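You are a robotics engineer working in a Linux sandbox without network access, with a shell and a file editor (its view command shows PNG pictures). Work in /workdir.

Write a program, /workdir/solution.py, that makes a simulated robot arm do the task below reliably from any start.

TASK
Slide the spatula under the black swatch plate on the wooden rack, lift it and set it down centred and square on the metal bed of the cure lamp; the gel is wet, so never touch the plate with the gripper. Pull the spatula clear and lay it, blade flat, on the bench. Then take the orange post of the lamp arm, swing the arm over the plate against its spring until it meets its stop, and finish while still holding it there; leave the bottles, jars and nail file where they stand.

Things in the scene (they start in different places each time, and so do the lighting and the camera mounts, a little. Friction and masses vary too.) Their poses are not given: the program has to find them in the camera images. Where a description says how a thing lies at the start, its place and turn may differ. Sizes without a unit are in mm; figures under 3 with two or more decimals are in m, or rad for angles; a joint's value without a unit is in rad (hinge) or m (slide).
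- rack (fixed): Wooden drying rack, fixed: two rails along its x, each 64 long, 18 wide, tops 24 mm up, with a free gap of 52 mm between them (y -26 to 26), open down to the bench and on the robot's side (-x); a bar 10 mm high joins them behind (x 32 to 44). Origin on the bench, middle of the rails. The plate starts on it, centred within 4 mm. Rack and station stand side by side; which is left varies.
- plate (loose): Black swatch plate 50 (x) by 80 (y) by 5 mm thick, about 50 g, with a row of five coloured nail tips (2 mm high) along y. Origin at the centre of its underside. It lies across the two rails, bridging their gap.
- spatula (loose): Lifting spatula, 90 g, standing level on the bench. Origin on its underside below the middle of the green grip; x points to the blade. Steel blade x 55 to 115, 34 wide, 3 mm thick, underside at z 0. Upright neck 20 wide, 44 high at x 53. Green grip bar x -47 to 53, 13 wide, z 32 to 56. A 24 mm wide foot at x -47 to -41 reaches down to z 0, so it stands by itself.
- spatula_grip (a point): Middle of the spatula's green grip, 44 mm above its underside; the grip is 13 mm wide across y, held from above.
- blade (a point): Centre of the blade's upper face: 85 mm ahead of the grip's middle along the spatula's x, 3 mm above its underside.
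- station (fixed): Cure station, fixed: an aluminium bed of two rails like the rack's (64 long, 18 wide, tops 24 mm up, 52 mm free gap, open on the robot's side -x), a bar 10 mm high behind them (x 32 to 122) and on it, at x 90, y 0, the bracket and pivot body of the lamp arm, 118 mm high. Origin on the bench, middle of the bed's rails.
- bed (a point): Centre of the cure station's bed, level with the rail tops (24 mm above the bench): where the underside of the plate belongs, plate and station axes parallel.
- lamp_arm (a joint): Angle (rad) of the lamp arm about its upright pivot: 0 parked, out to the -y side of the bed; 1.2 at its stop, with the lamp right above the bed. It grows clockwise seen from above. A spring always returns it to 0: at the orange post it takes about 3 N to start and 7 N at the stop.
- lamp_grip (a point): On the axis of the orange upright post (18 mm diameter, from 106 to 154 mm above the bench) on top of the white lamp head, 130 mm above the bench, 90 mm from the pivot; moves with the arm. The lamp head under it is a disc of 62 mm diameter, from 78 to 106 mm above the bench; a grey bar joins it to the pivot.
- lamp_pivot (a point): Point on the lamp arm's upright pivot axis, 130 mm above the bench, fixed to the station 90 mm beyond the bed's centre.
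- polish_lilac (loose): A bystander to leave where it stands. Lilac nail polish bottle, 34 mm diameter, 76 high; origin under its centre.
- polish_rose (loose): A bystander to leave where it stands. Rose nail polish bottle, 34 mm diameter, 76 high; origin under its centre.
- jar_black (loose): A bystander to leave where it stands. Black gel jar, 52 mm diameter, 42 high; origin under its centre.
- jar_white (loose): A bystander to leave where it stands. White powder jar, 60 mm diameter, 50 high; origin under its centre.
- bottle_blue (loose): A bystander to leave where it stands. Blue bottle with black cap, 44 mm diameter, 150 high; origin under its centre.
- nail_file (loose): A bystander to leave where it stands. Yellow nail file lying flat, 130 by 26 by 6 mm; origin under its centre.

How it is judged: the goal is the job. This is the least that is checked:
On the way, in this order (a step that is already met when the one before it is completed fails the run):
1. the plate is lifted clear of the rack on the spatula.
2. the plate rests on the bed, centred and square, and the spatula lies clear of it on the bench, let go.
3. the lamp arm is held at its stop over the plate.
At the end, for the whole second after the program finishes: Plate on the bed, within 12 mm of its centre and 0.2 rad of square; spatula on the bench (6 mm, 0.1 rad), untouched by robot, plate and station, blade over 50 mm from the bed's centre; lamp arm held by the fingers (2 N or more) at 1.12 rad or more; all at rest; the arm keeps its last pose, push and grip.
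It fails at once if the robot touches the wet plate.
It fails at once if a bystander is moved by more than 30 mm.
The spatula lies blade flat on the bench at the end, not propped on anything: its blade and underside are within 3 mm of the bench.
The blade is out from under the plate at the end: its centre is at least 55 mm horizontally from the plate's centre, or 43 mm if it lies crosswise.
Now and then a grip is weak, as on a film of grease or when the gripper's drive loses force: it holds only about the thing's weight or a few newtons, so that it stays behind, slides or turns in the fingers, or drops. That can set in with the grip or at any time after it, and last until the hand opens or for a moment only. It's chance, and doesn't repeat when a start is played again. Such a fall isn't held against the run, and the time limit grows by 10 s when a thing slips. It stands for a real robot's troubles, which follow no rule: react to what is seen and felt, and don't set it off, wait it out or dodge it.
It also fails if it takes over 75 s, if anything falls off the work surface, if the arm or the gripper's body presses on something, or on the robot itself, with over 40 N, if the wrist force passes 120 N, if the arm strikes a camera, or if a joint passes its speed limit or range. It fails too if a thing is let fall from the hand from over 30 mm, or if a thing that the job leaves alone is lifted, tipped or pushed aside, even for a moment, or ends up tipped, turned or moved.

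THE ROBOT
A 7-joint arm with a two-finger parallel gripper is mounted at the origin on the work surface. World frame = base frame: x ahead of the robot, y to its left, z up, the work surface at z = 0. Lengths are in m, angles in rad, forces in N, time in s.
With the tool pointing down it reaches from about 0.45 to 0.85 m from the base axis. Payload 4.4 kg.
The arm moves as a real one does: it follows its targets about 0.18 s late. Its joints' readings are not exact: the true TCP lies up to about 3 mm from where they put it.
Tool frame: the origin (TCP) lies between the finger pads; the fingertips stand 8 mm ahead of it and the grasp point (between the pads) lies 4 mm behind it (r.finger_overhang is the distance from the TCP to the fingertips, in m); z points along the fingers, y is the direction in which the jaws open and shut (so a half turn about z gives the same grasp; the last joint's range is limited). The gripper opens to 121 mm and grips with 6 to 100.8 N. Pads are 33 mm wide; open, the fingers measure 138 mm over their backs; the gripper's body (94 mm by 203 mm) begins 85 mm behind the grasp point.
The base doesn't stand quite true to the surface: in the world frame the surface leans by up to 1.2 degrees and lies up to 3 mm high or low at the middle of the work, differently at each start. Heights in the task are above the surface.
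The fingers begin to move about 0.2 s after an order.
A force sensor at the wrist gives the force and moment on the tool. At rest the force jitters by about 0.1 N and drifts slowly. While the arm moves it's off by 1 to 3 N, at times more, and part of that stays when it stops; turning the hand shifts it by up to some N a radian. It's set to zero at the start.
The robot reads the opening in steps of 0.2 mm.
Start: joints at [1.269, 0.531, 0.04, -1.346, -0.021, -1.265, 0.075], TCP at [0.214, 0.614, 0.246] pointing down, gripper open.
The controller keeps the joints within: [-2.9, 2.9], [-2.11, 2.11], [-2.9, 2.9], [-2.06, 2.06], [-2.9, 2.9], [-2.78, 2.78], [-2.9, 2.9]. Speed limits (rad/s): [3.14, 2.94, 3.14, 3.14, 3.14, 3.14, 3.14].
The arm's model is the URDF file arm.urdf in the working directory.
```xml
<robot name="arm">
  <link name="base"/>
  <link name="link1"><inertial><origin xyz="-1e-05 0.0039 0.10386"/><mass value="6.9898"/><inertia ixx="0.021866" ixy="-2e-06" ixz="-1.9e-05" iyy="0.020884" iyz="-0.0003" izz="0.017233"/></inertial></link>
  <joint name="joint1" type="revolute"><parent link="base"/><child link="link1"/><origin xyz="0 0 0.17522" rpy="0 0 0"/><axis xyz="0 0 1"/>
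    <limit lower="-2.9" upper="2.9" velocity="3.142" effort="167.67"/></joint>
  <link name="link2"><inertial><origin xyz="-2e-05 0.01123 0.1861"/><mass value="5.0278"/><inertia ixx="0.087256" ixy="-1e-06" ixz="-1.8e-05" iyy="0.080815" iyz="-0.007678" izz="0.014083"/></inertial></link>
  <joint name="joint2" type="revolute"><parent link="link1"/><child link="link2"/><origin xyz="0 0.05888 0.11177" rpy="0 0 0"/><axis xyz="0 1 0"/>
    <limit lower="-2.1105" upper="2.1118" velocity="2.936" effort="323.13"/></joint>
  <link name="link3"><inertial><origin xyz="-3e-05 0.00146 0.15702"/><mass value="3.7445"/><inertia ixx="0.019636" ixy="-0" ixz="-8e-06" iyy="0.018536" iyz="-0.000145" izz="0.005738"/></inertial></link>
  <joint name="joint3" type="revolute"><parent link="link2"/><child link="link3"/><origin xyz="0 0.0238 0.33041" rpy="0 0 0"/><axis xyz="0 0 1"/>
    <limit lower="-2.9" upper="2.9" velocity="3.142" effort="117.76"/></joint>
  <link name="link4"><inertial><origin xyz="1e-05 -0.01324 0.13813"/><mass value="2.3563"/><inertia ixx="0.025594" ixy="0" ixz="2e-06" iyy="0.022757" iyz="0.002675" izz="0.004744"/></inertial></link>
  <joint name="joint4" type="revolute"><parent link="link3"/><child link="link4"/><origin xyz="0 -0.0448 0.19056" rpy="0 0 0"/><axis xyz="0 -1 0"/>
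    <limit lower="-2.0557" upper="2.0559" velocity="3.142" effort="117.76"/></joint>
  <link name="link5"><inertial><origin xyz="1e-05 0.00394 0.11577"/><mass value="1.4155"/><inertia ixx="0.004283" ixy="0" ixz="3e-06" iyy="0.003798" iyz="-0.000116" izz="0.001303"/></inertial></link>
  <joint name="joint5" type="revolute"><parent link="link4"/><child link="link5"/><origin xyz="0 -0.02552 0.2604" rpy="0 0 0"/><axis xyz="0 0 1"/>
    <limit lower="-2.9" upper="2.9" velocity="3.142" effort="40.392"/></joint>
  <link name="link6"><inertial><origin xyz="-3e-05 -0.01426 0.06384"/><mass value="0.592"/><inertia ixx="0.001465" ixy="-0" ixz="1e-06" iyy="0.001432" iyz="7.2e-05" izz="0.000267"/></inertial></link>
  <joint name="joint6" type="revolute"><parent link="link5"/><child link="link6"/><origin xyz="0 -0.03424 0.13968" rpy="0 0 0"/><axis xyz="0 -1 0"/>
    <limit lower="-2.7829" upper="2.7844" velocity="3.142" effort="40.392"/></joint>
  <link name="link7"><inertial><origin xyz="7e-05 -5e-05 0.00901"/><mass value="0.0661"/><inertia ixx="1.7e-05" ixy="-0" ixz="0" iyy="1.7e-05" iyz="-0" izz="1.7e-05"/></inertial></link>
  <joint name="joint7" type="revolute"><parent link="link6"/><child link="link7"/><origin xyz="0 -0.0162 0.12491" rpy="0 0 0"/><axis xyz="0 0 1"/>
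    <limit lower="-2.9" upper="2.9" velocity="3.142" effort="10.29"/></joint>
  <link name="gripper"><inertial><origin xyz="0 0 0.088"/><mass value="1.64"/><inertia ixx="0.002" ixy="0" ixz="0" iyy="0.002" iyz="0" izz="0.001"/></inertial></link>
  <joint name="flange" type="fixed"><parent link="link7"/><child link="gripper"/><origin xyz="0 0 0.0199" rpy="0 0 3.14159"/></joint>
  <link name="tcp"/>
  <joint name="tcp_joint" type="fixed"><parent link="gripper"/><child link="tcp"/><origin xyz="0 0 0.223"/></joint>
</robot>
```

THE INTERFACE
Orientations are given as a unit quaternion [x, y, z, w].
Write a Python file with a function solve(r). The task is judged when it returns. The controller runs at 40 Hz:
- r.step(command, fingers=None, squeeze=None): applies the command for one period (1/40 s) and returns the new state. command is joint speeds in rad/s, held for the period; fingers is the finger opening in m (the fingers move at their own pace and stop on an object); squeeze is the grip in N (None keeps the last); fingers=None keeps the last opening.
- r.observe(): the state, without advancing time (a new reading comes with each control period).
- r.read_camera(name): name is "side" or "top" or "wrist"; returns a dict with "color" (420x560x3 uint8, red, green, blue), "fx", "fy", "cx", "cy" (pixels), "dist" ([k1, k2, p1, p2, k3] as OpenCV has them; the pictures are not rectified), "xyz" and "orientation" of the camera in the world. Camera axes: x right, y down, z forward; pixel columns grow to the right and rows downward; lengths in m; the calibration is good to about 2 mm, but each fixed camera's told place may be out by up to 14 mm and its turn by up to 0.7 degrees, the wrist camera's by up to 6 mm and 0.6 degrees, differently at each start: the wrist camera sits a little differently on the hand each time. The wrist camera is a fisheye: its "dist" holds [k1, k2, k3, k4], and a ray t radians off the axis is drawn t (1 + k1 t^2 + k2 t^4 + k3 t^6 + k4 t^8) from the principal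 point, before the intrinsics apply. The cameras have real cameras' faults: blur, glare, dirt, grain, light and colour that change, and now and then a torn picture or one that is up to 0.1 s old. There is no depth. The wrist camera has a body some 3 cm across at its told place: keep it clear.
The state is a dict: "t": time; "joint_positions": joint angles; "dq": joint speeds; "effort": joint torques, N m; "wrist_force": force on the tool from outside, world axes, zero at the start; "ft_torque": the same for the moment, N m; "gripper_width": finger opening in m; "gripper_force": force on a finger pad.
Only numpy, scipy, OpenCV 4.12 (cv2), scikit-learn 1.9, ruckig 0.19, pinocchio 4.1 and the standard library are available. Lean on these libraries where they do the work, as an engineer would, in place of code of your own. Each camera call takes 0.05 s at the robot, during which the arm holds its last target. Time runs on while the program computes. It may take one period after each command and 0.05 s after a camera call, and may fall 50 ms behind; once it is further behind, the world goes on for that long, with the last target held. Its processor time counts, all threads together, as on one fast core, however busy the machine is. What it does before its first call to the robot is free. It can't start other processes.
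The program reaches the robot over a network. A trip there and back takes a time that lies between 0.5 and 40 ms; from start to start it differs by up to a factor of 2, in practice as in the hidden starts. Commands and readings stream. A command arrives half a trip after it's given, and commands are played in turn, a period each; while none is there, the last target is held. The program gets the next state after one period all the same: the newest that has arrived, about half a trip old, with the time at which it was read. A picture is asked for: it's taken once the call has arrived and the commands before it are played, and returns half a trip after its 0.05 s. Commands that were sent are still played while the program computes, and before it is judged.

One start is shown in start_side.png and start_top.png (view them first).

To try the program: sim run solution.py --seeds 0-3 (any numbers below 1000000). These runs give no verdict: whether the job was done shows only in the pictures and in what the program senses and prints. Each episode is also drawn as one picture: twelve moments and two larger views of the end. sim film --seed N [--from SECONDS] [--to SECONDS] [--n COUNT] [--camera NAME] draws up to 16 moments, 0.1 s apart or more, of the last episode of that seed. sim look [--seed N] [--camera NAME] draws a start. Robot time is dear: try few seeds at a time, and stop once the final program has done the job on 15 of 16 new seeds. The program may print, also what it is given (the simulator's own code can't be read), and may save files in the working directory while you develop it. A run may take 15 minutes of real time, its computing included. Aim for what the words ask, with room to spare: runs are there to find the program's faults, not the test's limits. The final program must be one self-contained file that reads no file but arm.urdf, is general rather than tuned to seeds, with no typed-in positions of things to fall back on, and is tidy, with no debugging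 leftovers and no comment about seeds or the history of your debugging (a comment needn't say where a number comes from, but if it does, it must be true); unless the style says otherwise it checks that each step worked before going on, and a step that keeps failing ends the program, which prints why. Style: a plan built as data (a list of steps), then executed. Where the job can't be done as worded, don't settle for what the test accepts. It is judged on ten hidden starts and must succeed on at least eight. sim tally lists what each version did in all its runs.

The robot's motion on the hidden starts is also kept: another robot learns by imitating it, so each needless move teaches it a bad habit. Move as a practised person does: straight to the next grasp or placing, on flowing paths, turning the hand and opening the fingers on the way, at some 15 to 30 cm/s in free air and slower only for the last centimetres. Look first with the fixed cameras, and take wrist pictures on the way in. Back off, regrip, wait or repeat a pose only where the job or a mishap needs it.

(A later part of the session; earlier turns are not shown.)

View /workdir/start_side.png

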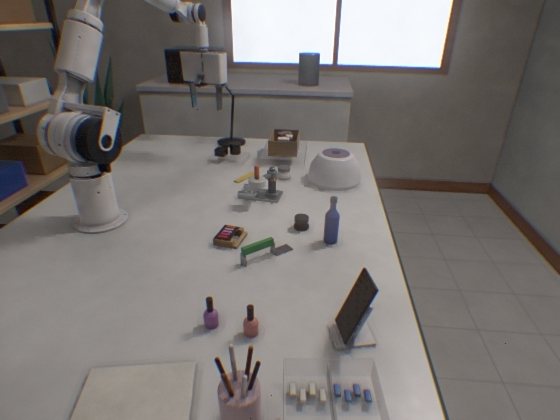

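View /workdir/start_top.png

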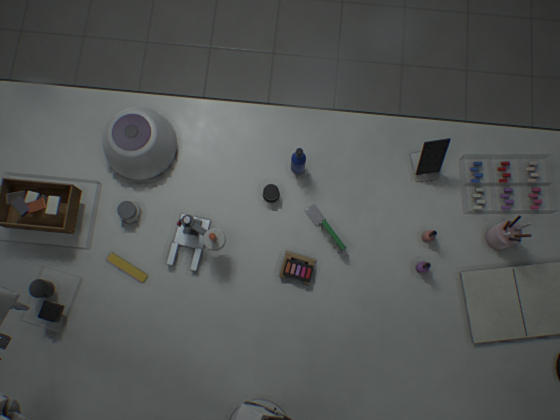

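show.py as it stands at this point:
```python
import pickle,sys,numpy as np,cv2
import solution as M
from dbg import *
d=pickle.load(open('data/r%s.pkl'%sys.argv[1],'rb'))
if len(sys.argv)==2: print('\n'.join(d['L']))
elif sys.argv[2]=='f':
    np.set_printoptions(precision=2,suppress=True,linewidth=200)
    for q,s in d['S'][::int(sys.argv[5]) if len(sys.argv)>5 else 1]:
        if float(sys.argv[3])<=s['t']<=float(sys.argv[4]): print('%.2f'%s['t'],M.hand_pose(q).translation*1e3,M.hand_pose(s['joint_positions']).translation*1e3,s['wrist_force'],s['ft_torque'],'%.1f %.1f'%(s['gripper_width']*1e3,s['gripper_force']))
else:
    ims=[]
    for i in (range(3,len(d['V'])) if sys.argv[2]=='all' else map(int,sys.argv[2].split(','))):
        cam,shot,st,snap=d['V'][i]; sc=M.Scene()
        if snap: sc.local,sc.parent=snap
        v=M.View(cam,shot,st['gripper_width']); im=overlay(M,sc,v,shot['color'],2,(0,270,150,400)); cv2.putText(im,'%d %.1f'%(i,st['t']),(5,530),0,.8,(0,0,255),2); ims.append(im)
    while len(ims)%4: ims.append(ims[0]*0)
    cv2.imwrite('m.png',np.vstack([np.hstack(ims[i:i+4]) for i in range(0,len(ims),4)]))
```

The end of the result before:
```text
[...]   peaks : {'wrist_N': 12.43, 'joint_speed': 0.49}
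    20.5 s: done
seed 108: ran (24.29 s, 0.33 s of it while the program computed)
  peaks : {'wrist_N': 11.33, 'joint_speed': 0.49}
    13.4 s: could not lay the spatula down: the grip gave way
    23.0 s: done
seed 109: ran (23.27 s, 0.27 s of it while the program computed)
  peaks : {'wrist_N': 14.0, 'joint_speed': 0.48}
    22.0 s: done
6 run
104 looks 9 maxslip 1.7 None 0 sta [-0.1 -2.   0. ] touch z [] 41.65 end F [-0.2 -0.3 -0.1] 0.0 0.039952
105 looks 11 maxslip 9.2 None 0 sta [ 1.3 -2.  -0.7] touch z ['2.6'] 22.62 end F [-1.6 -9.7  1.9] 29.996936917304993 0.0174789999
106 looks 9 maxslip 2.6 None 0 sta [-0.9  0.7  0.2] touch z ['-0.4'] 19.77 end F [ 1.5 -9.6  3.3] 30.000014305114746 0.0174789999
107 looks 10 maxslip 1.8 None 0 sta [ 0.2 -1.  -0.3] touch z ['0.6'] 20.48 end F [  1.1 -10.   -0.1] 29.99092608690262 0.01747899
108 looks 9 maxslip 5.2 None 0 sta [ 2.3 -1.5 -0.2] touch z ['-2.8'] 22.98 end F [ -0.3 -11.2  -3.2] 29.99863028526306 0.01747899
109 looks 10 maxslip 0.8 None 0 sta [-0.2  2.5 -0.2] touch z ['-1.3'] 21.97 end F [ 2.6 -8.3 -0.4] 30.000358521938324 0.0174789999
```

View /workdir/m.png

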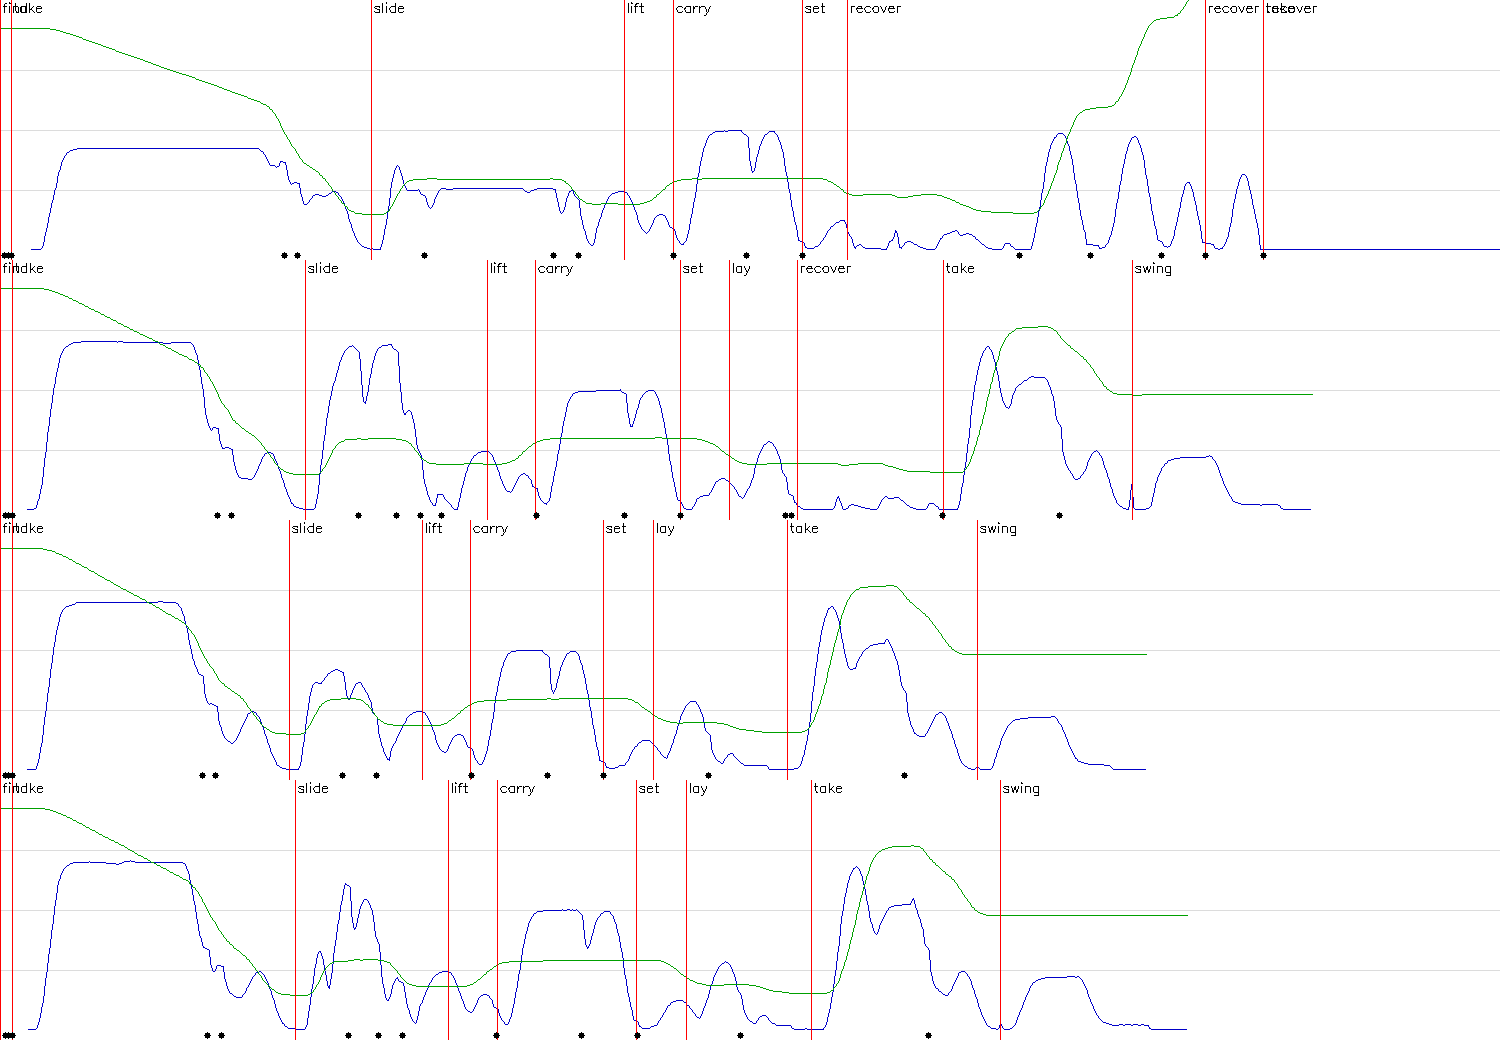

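```bash
cd /workdir; python show.py 104 | cut -c1-210; python show.py 104 f 13.7 14.9 2; python show.py 105 | cut -c1-210 | head -26;  python show.py 105 f 12.3 14 3; python show.py 108 f 12.5 13.6 3; python show.py 104 5,7,8,9,10,11,12,13
```

View /workdir/m.png

```text
 0.00 == find everything F [0. 0. 0.] w 121.2 goal [214.1 613.7 246.   70.8   0.    0.    0.4]
 0.20 == take the spatula F [ 0. -0. -0.] w 121.2 goal [214.1 613.7 246.   70.8   0.    0.    0.4]
 4.90 look#3 v0.14 pla 0.61/5 rac 0.53/2 sta 0.43/11 spa 0.61/12 | plate rac [ 0.9 -1.1  0.9] bench [-1.5  0.  -0. ] cam [ 0.  -0.8 -3.1]
        correct [15.9 -8.1 -0.9 -0.   0.1  0. ]
 5.13 look#4 v0.11 pla 0.60/4 rac 0.56/1 sta 0.35/8 spa 0.56/5 | plate rac [ 1.3 -1.1  1. ] bench [-2.3  0.1 -0.1] cam [ 0.1 -0.1 -4.9]
        correct [ 3.  -3.4 -0.9 -0.2 -0.1  0.1]
 6.41 == slide the blade under the plate F [-0.2 -0.1  1.4] w 12.7 goal [ 585.1   37.4   38.8 -183.5   19.9    0.1  -11.5]
 7.32 look#5 v0.10 spa 0.62/0 SLIP[1.3] pla 0.51/1 rac 0.53/1 lam 0.21/9 sta 0.27/6 spa 0.61/1 | plate rac [ 0.9 -1.9  1.5] bench [-2.1  0.2 -0.1] cam [ 1.2 -0.1 -4.4]
 9.55 look#6 v0.10 spa 0.62/0 SLIP[1.4] pla 0.35/1 rac 0.24/2 lam 0.18/5 sta 0.29/8 spa 0.62/1 | plate rac [ 0.7 -2.2  1.7] bench [-2.   0.2 -0.1] cam [ 1.3 -0.8 -4.5]
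        correct [-1.7 -0.2  0.1 -0.1  0.2 -0. ]
 9.97 look#7 v0.10 spa 0.50/1 SLIP[0.2] pla 0.61/4 rac 0.52/2 lam 0.26/2 sta 0.46/5 spa 0.49/1 | plate rac [ 1.  -2.9  1.1] bench [-1.8  0.2  0.1] cam [ 1.3 -0.4 -3.8]
        correct [ 0.2 -3.5  1.2  0.2  0.   0.3]
10.77 == lift the plate F [-0.4 -0.6 -0.8] w 12.7 goal [487.8 274.3  50.6  -7.5  20.5   0.1   0. ]
11.61 look#8 v0.05 pla 0.71/13 SLIP[1.7] pla 0.69/13 rac 0.44/4 lam 0.28/10 sta 0.45/11 spa 0.38/0 | plate spa [87.7 -5.9  0.8] bench [-1.4  0.3  0.3] cam [ 1.  -1.1 -3.4]
11.61 == carry it to the bed F [-0.3  0.  -1.2] w 12.7 goal [487.9 274.2  78.6  -7.5  20.5   0.1   0. ]
12.88 look#9 v0.20 pla 0.73/2 SLIP[1.2] pla 0.71/1 rac 0.47/4 lam 0.29/12 sta 0.36/9 spa 0.50/4 | plate spa [87.8 -6.3  0.8] bench [-1.4  0.2  0.3] cam [ 1.1 -1.6 -3.8]
13.84 look#10 v0.03 pla 0.71/1 SLIP[1.1] pla 0.70/1 rac 0.50/12 lam 0.29/15 sta 0.37/3 spa 0.49/6 | plate spa [88.  -6.5  0.7] bench [-1.5  0.3  0.5] cam [ 1.  -1.9 -4.2]
        correct [-0.4 -1.9 -1.7  0.4 -0.   0.2]
13.84 == set it down F [-0.4 -0.3 -1.6] w 12.7 goal [466.9 -34.6  77.8  -3.7  20.6   0.6   0. ]
14.62 == recover F [-2.8 -1.3 25.8] w 12.7 goal [466.8 -34.8  62.3  -3.7  20.6   0.5  -0. ]
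20.79 find_again spa 0.40/3 pla 0.25/2 pla 0.16/9 pla 0.30/1 spa 0.35/6 spa 0.50/11 pla 0.29/2 pla 0.15/7 pla 0.32/12 | spatula [448.8 -56.1   0.2  -1.8   3.1   9.5] station [-0.1 -2.5 24.  -0.   0.   0. ]
20.79 == recover F [-0.4 -0.3  0.2] w 40.0 goal [450.7 -33.6 298.5  -3.7  20.6   0.6  -0. ]
21.78 find_again spa 0.59/5 | spatula [450.1 -52.5  -0.   -1.7   6.8  15.3] station [-0.2 -2.4 24.  -0.   0.   0. ]
21.78 == take the spatula F [-0.2 -0.3  0.1] w 40.0 goal [468.2 -35.2 345.3  -3.7  20.6   0.6  -0. ]
21.78 == recover F [-0.2 -0.3  0.1] w 40.0 goal [468.2 -35.2 345.3  -3.7  20.6   0.6  -0. ]
30.80 find_again spa 0.66/5 | spatula [450.5 -48.9   0.1  -1.1  11.2  20.8] station [-0.2 -2.4 24.  -0.   0.   0. ]
30.80 == take the spatula F [-0.3 -0.4  0.3] w 40.0 goal [485.7 -36.9 392.1  -3.7  20.6   0.6  -0. ]
32.23 look#17 v0.26 pla 0.10/7 rac 0.49/5 lam 0.50/4 sta 0.26/5 spa 0.48/8 | plate sta [-0.1 -2.   0. ] bench [-2.   0.2  0.7] cam [ 0.8 -1.9 -4.5]
        correct [-3.3 -5.5 -2.   1.1 -3.   4.7]
34.18 == recover F [-0.4 -0.3 -0.1] w 0.5 goal [465.9 -66.2  32.8   4.1  17.8  27.2   0. ]
38.58 find_again spa 0.46/12 pla 0.15/2 pla 0.10/1 pla 0.24/2 spa 0.54/3 pla 0.25/1 pla 0.15/0 pla 0.31/6 spa 0.63/3 pla 0.26/1 pla 0.13/9 pla 0.28/7 | spatula [452.7 -50.3  -1.   -1.8  11.3  30.5] station [-0.
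38.58 == recover F [-0.4  0.1  0.1] w 40.0 goal [451.2 -48.  297.8   4.1  17.8  27.2   0. ]
41.65 find_again spa 0.58/1 pla 0.28/1 pla 0.13/10 pla 0.22/4 spa 0.64/1 pla 0.26/1 pla 0.14/9 pla 0.12/6 spa 0.68/0 pla 0.26/1 pla 0.17/6 pla 0.27/7 spa 0.66/0 pla 0.29/1 pla 0.17/3 pla 0.28/8 | spatula [453.2
41.65 end F [-0.2 -0.3 -0.1] 0.0 0.039952
13.70 [467.36 -32.74  79.49] [467.96 -27.89  79.75] [-0.36 -0.92 -1.56] [-0.17 -0.68  0.03] 12.7 70.0
13.75 [467.36 -32.74  79.49] [467.8  -29.82  79.75] [-0.56 -0.79 -1.53] [-0.14 -0.69  0.01] 12.7 70.0
13.87 [467.36 -32.74  79.49] [467.65 -31.58  79.78] [-0.32 -0.12 -1.44] [-0.08 -0.69  0.01] 12.7 70.0
13.92 [467.34 -32.82  79.42] [467.63 -31.81  79.79] [-0.24 -0.02 -1.65] [-0.09 -0.69 -0.01] 12.7 70.0
13.97 [467.29 -33.06  79.13] [467.62 -31.94  79.79] [-0.23  0.06 -1.57] [-0.08 -0.68 -0.01] 12.7 70.0
14.02 [467.19 -33.45  78.47] [467.61 -32.05  79.77] [-0.2  -0.04 -1.43] [-0.07 -0.69 -0.01] 12.7 70.0
14.07 [467.08 -33.92  77.42] [467.62 -32.23  79.69] [-0.2   0.19 -1.34] [-0.06 -0.68 -0.02] 12.7 70.0
14.12 [466.99 -34.31  76.03] [467.66 -32.52  79.53] [-0.32  0.14 -1.2 ] [-0.06 -0.68 -0.02] 12.7 70.0
14.17 [466.93 -34.53  74.35] [467.71 -32.91  79.18] [-0.34  0.17 -1.09] [-0.06 -0.68 -0.  ] 12.7 70.0
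14.22 [466.9  -34.59  72.42] [467.72 -33.36  78.44] [-0.41  0.04 -1.02] [-0.08 -0.68 -0.01] 12.7 70.0
14.27 [466.89 -34.57  70.21] [467.65 -33.79  77.26] [-0.42 -0.06 -1.  ] [-0.08 -0.68 -0.01] 12.7 70.0
14.32 [466.88 -34.55  67.79] [467.53 -34.14  75.68] [-0.77 -0.1  -0.95] [-0.08 -0.68 -0.01] 12.7 70.0
14.37 [466.87 -34.53  65.3 ] [467.41 -34.38  73.77] [-0.51 -0.28 -1.33] [-0.08 -0.68  0.  ] 12.7 70.0
14.42 [466.86 -34.5   62.8 ] [467.29 -34.54  71.62] [ 0.15 -0.2  -1.63] [-0.07 -0.69 -0.01] 12.7 70.0
14.47 [466.85 -34.48  60.3 ] [467.19 -34.64  69.3 ] [-0.28 -0.08 -1.19] [-0.08 -0.69 -0.01] 12.7 70.0
14.52 [466.84 -34.46  57.85] [467.12 -34.7   66.88] [-0.43 -0.36 -1.53] [-0.08 -0.69  0.  ] 12.7 70.0
14.57 [466.83 -34.44  55.6 ] [467.05 -34.72  64.42] [-0.18 -0.18 -1.08] [-0.08 -0.68 -0.  ] 12.7 70.0
14.62 [466.82 -34.42  53.65] [466.77 -34.82  62.28] [-2.76 -1.27 25.83] [0.24 0.74 0.06] 12.7 70.0
14.67 [466.75 -34.77  61.16] [466.11 -35.07  61.25] [-4.28  1.33 30.65] [0.97 1.59 0.01] 12.7 70.0
14.72 [466.77 -34.82  62.28] [465.61 -35.08  60.51] [-4.62  1.86 28.57] [ 1.07  1.51 -0.01] 12.7 70.0
14.77 [466.77 -34.82  62.28] [465.7  -35.1   60.58] [-3.04  1.09 22.45] [ 0.75  0.98 -0.  ] 12.7 70.0
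14.82 [466.77 -34.82  62.28] [465.92 -35.1   60.92] [-2.22  0.46  9.61] [0.27 0.21 0.01] 12.7 70.0
14.87 [466.77 -34.82  62.28] [466.31 -35.1   61.11] [-1.03 -0.15  2.97] [ 0.02 -0.36  0.  ] 12.7 70.0
 0.00 == find everything F [0. 0. 0.] w 121.2 goal [214.  613.4 246.2  70.8   0.    0.    0.4]
 0.21 == take the spatula F [-0.2  0.  -0. ] w 121.2 goal [214.  613.4 246.2  70.8   0.    0.    0.4]
 3.74 look#3 v0.13 lam 0.45/4 sta 0.44/10 spa 0.50/9 | plate rac [-0.1  0.1 -0.5] bench [-2.4 -0.1  0.1] cam [ 0.1  2.8 -2.3]
        correct [-7.2 -9.8 -1.4  0.5  0.  -0.1]
 3.98 look#4 v0.10 lam 0.45/4 sta 0.44/5 spa 0.44/5 | plate rac [-0.2  0.1 -0.5] bench [-2.2 -0.1  0.1] cam [ 0.3  2.6 -1.8]
        correct [-1.  -2.   0.2  0.4  0.  -0. ]
 5.26 == slide the blade under the plate F [-0.5 -1.7  3.9] w 12.7 goal [440.  -76.8  38.7 -95.2  20.1   0.1  -2. ]
 6.17 look#5 v0.27 spa 0.61/3 SLIP[3.7] sta 0.18/5 spa 0.59/5 | plate rac [-0.2  0.1 -0.5] bench [-2.4 -0.1  0.1] cam [-3.2  2.8 -2.1]
 6.84 look#6 v0.28 spa 0.66/2 SLIP[5.7] pla 0.28/4 rac 0.34/2 sta 0.22/4 spa 0.55/12 | plate rac [-0.   0.  -0.3] bench [-2.5 -0.2  0. ] cam [-3.1  2.2 -2.8]
        correct [-2.9 -2.6 -0.2 -0.3 -0.1 -0.1]
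 7.25 look#7 v0.14 spa 0.57/5 SLIP[7.1] pla 0.46/2 rac 0.44/2 lam 0.58/2 sta 0.42/5 spa 0.49/7 | plate rac [-1.   0.2 -1.3] bench [-2.  -0.   0.1] cam [-3.5  0.4 -2.6]
        correct [-6.6 -2.8 -0.1  0.7  0.2  0. ]
 7.61 look#8 v0.01 spa 0.50/4 SLIP[0.6] pla 0.72/2 rac 0.62/1 sta 0.39/7 spa 0.46/5 | plate rac [-1.3  0.2 -1.6] bench [-1.8  0.   0.3] cam [-4.  -1.3 -3.5]
        correct [-0.6 -2.2  1.4  0.1 -0.2  0.2]
 8.41 == lift the plate F [ 1.  -0.6 -1.5] w 12.7 goal [540.6 271.7  51.2   0.1  19.9   0.3   0. ]
 9.24 look#9 v0.05 pla 0.79/1 SLIP[1.5] pla 0.79/1 rac 0.55/0 lam 0.37/3 sta 0.38/6 spa 0.56/4 | plate spa [88.7 -0.5 -1.5] bench [-1.9 -0.   0.3] cam [-3.9 -1.6 -3.8]
 9.24 == carry it to the bed F [ 1.1 -0.7 -1.7] w 12.7 goal [540.6 271.5  79.2   0.1  19.9   0.3   0. ]
10.78 look#10 v0.20 pla 0.79/3 SLIP[1.1] pla 0.76/2 rac 0.49/3 lam 0.30/8 sta 0.41/3 spa 0.56/2 | plate spa [89.  -0.7 -1.4] bench [-2.  -0.2  0.3] cam [-3.7 -1.9 -4.2]
11.73 look#11 v0.04 pla 0.73/1 SLIP[0.4] pla 0.73/0 rac 0.45/16 lam 0.43/6 sta 0.51/3 spa 0.53/3 | plate spa [89.2 -0.9 -1.5] bench [-1.8 -0.4  0.4] cam [-4.  -3.  -4.2]
        correct [-3.1 -1.4 -1.1 -0.1 -0.4  0.1]
11.73 == set it down F [ 1.1 -0.8 -1.8] w 12.7 goal [530.9 -95.6  78.4   2.8  19.3   0.4   0. ]
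12.58 == lay the spatula down F [ 1.  -0.6 -1.4] w 12.7 goal [531.1 -95.4  50.4   2.8  19.3   0.4   0. ]
13.65 look#13 v0.06 spa 0.54/4 SLIP[9.2] spa 0.58/6 SLIP[6.3] pla 0.73/2 rac 0.39/13 lam 0.62/2 sta 0.49/11 spa 0.46/2 | plate sta [ 0.4 -1.6 -0.5] bench [-1.4 -0.3  0.3] cam [-4.1 -2.8 -3.1]
13.75 == recover F [ 4.1 -0.7 14.6] w 12.7 goal [468.  -96.1  51.4   1.4  19.3   0.3   0. ]
15.78 open: F [ 2.2  0.9 10.8] spatula by hand [460.2 -96.3   2.6   1.2  -0.1  -0. ]
16.26 find_again spa 0.58/2 pla 0.74/1 | spatula [459.5 -94.9  -0.   -0.1   0.    0. ] station [ 1.6 -1.4 24.  -0.4  0.  -0. ]
12.33 [531.   -95.52  62.16] [532.   -95.82  71.51] [ 1.26 -0.78 -1.17] [ 0.01 -0.6  -0.  ] 12.7 70.0
12.41 [531.02 -95.5   58.47] [531.84 -95.76  67.89] [ 1.31 -0.68 -1.91] [ 0.02 -0.6  -0.01] 12.7 70.0
12.48 [531.04 -95.47  55.19] [531.64 -95.7   63.97] [ 1.15 -0.65 -1.4 ] [ 0.01 -0.62 -0.01] 12.7 70.0
12.56 [531.05 -95.46  52.72] [531.51 -95.65  60.19] [ 1.   -0.84 -1.4 ] [ 0.01 -0.63 -0.02] 12.7 70.0
12.63 [531.   -95.45  51.19] [531.42 -95.6   56.85] [ 0.83 -0.71 -1.71] [ 0.02 -0.62 -0.02] 12.7 70.0
12.71 [530.15 -95.45  50.53] [531.35 -95.57  54.2 ] [ 1.15 -0.74 -1.72] [ 0.02 -0.62 -0.01] 12.7 70.0
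12.78 [527.53 -95.45  50.39] [531.12 -95.53  52.37] [ 1.39 -0.56 -1.48] [ 0.01 -0.64 -0.01] 12.7 70.0
12.86 [522.64 -95.46  50.36] [530.12 -95.5   51.15] [ 2.41 -0.67  1.14] [ 0.01 -0.42 -0.  ] 12.7 70.0
12.93 [515.59 -95.48  50.32] [527.59 -95.55  50.83] [ 3.84 -0.73 10.23] [-0.04  0.32 -0.01] 12.7 70.0
13.01 [507.05 -95.5   50.27] [523.76 -95.63  50.88] [ 4.32 -0.52 11.35] [-0.03  0.4  -0.01] 12.7 70.0
13.08 [498.06 -95.52  50.21] [517.89 -95.74  50.95] [ 4.25 -0.66 11.98] [-0.05  0.45  0.  ] 12.7 70.0
13.16 [489.08 -95.54  50.16] [510.47 -95.87  51.03] [ 3.91 -0.6  11.98] [-0.04  0.47 -0.01] 12.7 70.0
13.23 [480.69 -95.56  50.11] [502.21 -96.01  51.12] [ 3.64 -0.72 11.71] [-0.04  0.51 -0.01] 12.7 70.0
13.31 [473.9  -95.58  50.07] [493.72 -96.06  51.2 ] [ 3.97 -0.78 11.83] [-0.04  0.56 -0.  ] 12.7 70.0
13.38 [469.33 -95.59  50.04] [485.65 -96.07  51.29] [ 3.06 -0.88 11.94] [-0.04  0.57 -0.  ] 12.7 70.0
13.46 [466.98 -95.59  50.03] [478.76 -96.09  51.37] [ 3.05 -0.68 11.89] [-0.03  0.57 -0.  ] 12.7 70.0
13.59 [466.3  -95.6   50.02] [470.97 -96.11  51.45] [ 3.19 -0.59 12.3 ] [-0.04  0.58 -0.01] 12.7 70.0
13.72 [466.27 -95.59  49.74] [468.22 -96.14  51.42] [ 4.1  -0.79 14.31] [-0.04  0.72 -0.01] 12.7 70.0
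13.80 [467.78 -96.07  51.15] [467.71 -96.14  51.38] [ 4.39 -0.71 15.95] [-0.03  0.88 -0.  ] 12.7 70.0
13.88 [468.01 -96.14  51.42] [467.61 -96.14  51.39] [ 3.42 -0.62 14.82] [-0.06  0.99 -0.  ] 12.7 70.0
13.95 [468.01 -96.14  51.42] [467.57 -96.14  51.44] [ 2.86 -0.75 12.65] [-0.09  0.86  0.02] 12.7 70.0
12.51 [ 420.95 -304.05   43.6 ] [ 422.84 -304.38   46.27] [ 0.37 -0.31 -1.24] [ 0.06 -0.63 -0.  ] 12.7 70.0
12.58 [ 420.98 -303.99   41.16] [ 422.3  -304.41   45.58] [ 0.33 -0.39 -0.85] [ 0.05 -0.65  0.  ] 12.7 70.0
12.66 [ 421.   -303.95   39.55] [ 422.19 -304.46   44.43] [ 0.46 -0.44 -0.88] [ 0.06 -0.65 -0.  ] 12.7 70.0
12.73 [ 421.01 -303.94   39.  ] [ 421.95 -304.42   42.61] [ 0.45 -0.41 -1.4 ] [ 0.06 -0.67  0.01] 12.7 70.0
12.81 [ 421.02 -303.94   38.58] [ 421.6  -304.29   40.9 ] [ 0.4  -0.34 -1.43] [ 0.07 -0.67 -0.01] 12.7 70.0
12.88 [ 421.03 -303.93   38.03] [ 421.4  -304.23   39.75] [ 0.29 -0.33 -1.32] [ 0.07 -0.67  0.  ] 12.7 70.0
12.96 [ 421.04 -303.92   37.44] [ 421.38 -304.25   39.03] [ 0.26 -0.34 -1.39] [ 0.06 -0.66 -0.  ] 12.7 70.0
13.03 [ 421.05 -303.91   36.84] [ 421.42 -304.27   38.45] [ 0.4  -0.45 -1.35] [ 0.06 -0.66 -0.  ] 12.7 70.0
13.11 [ 421.06 -303.91   36.24] [ 421.43 -304.28   37.88] [ 0.36 -0.36 -1.46] [ 0.05 -0.67  0.01] 12.7 70.0
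13.18 [ 421.07 -303.9    35.64] [ 421.42 -304.27   37.28] [ 0.43 -0.48 -1.24] [ 0.07 -0.66 -0.01] 12.7 70.0
13.26 [ 421.08 -303.89   35.04] [ 421.39 -304.28   36.74] [ 0.62 -0.18  0.82] [ 0.1  -0.52 -0.01] 12.9 12.9
13.33 [ 421.09 -303.88   34.44] [ 421.41 -304.32   36.22] [ 0.5  -0.24  0.97] [ 0.1  -0.51 -0.  ] 12.9 11.6
13.41 [ 421.1  -303.87   33.85] [ 421.44 -304.31   35.6 ] [ 0.51 -0.16  0.96] [ 0.1  -0.52 -0.  ] 12.9 11.5
13.48 [ 421.11 -303.87   33.42] [ 421.45 -304.31   34.95] [ 0.62 -0.41  1.  ] [ 0.09 -0.52  0.01] 12.9 11.5
13.56 [ 421.11 -303.87   33.28] [ 421.44 -304.31   34.35] [ 0.46 -0.24  0.76] [ 0.05 -0.53  0.01] 12.9 11.5
```

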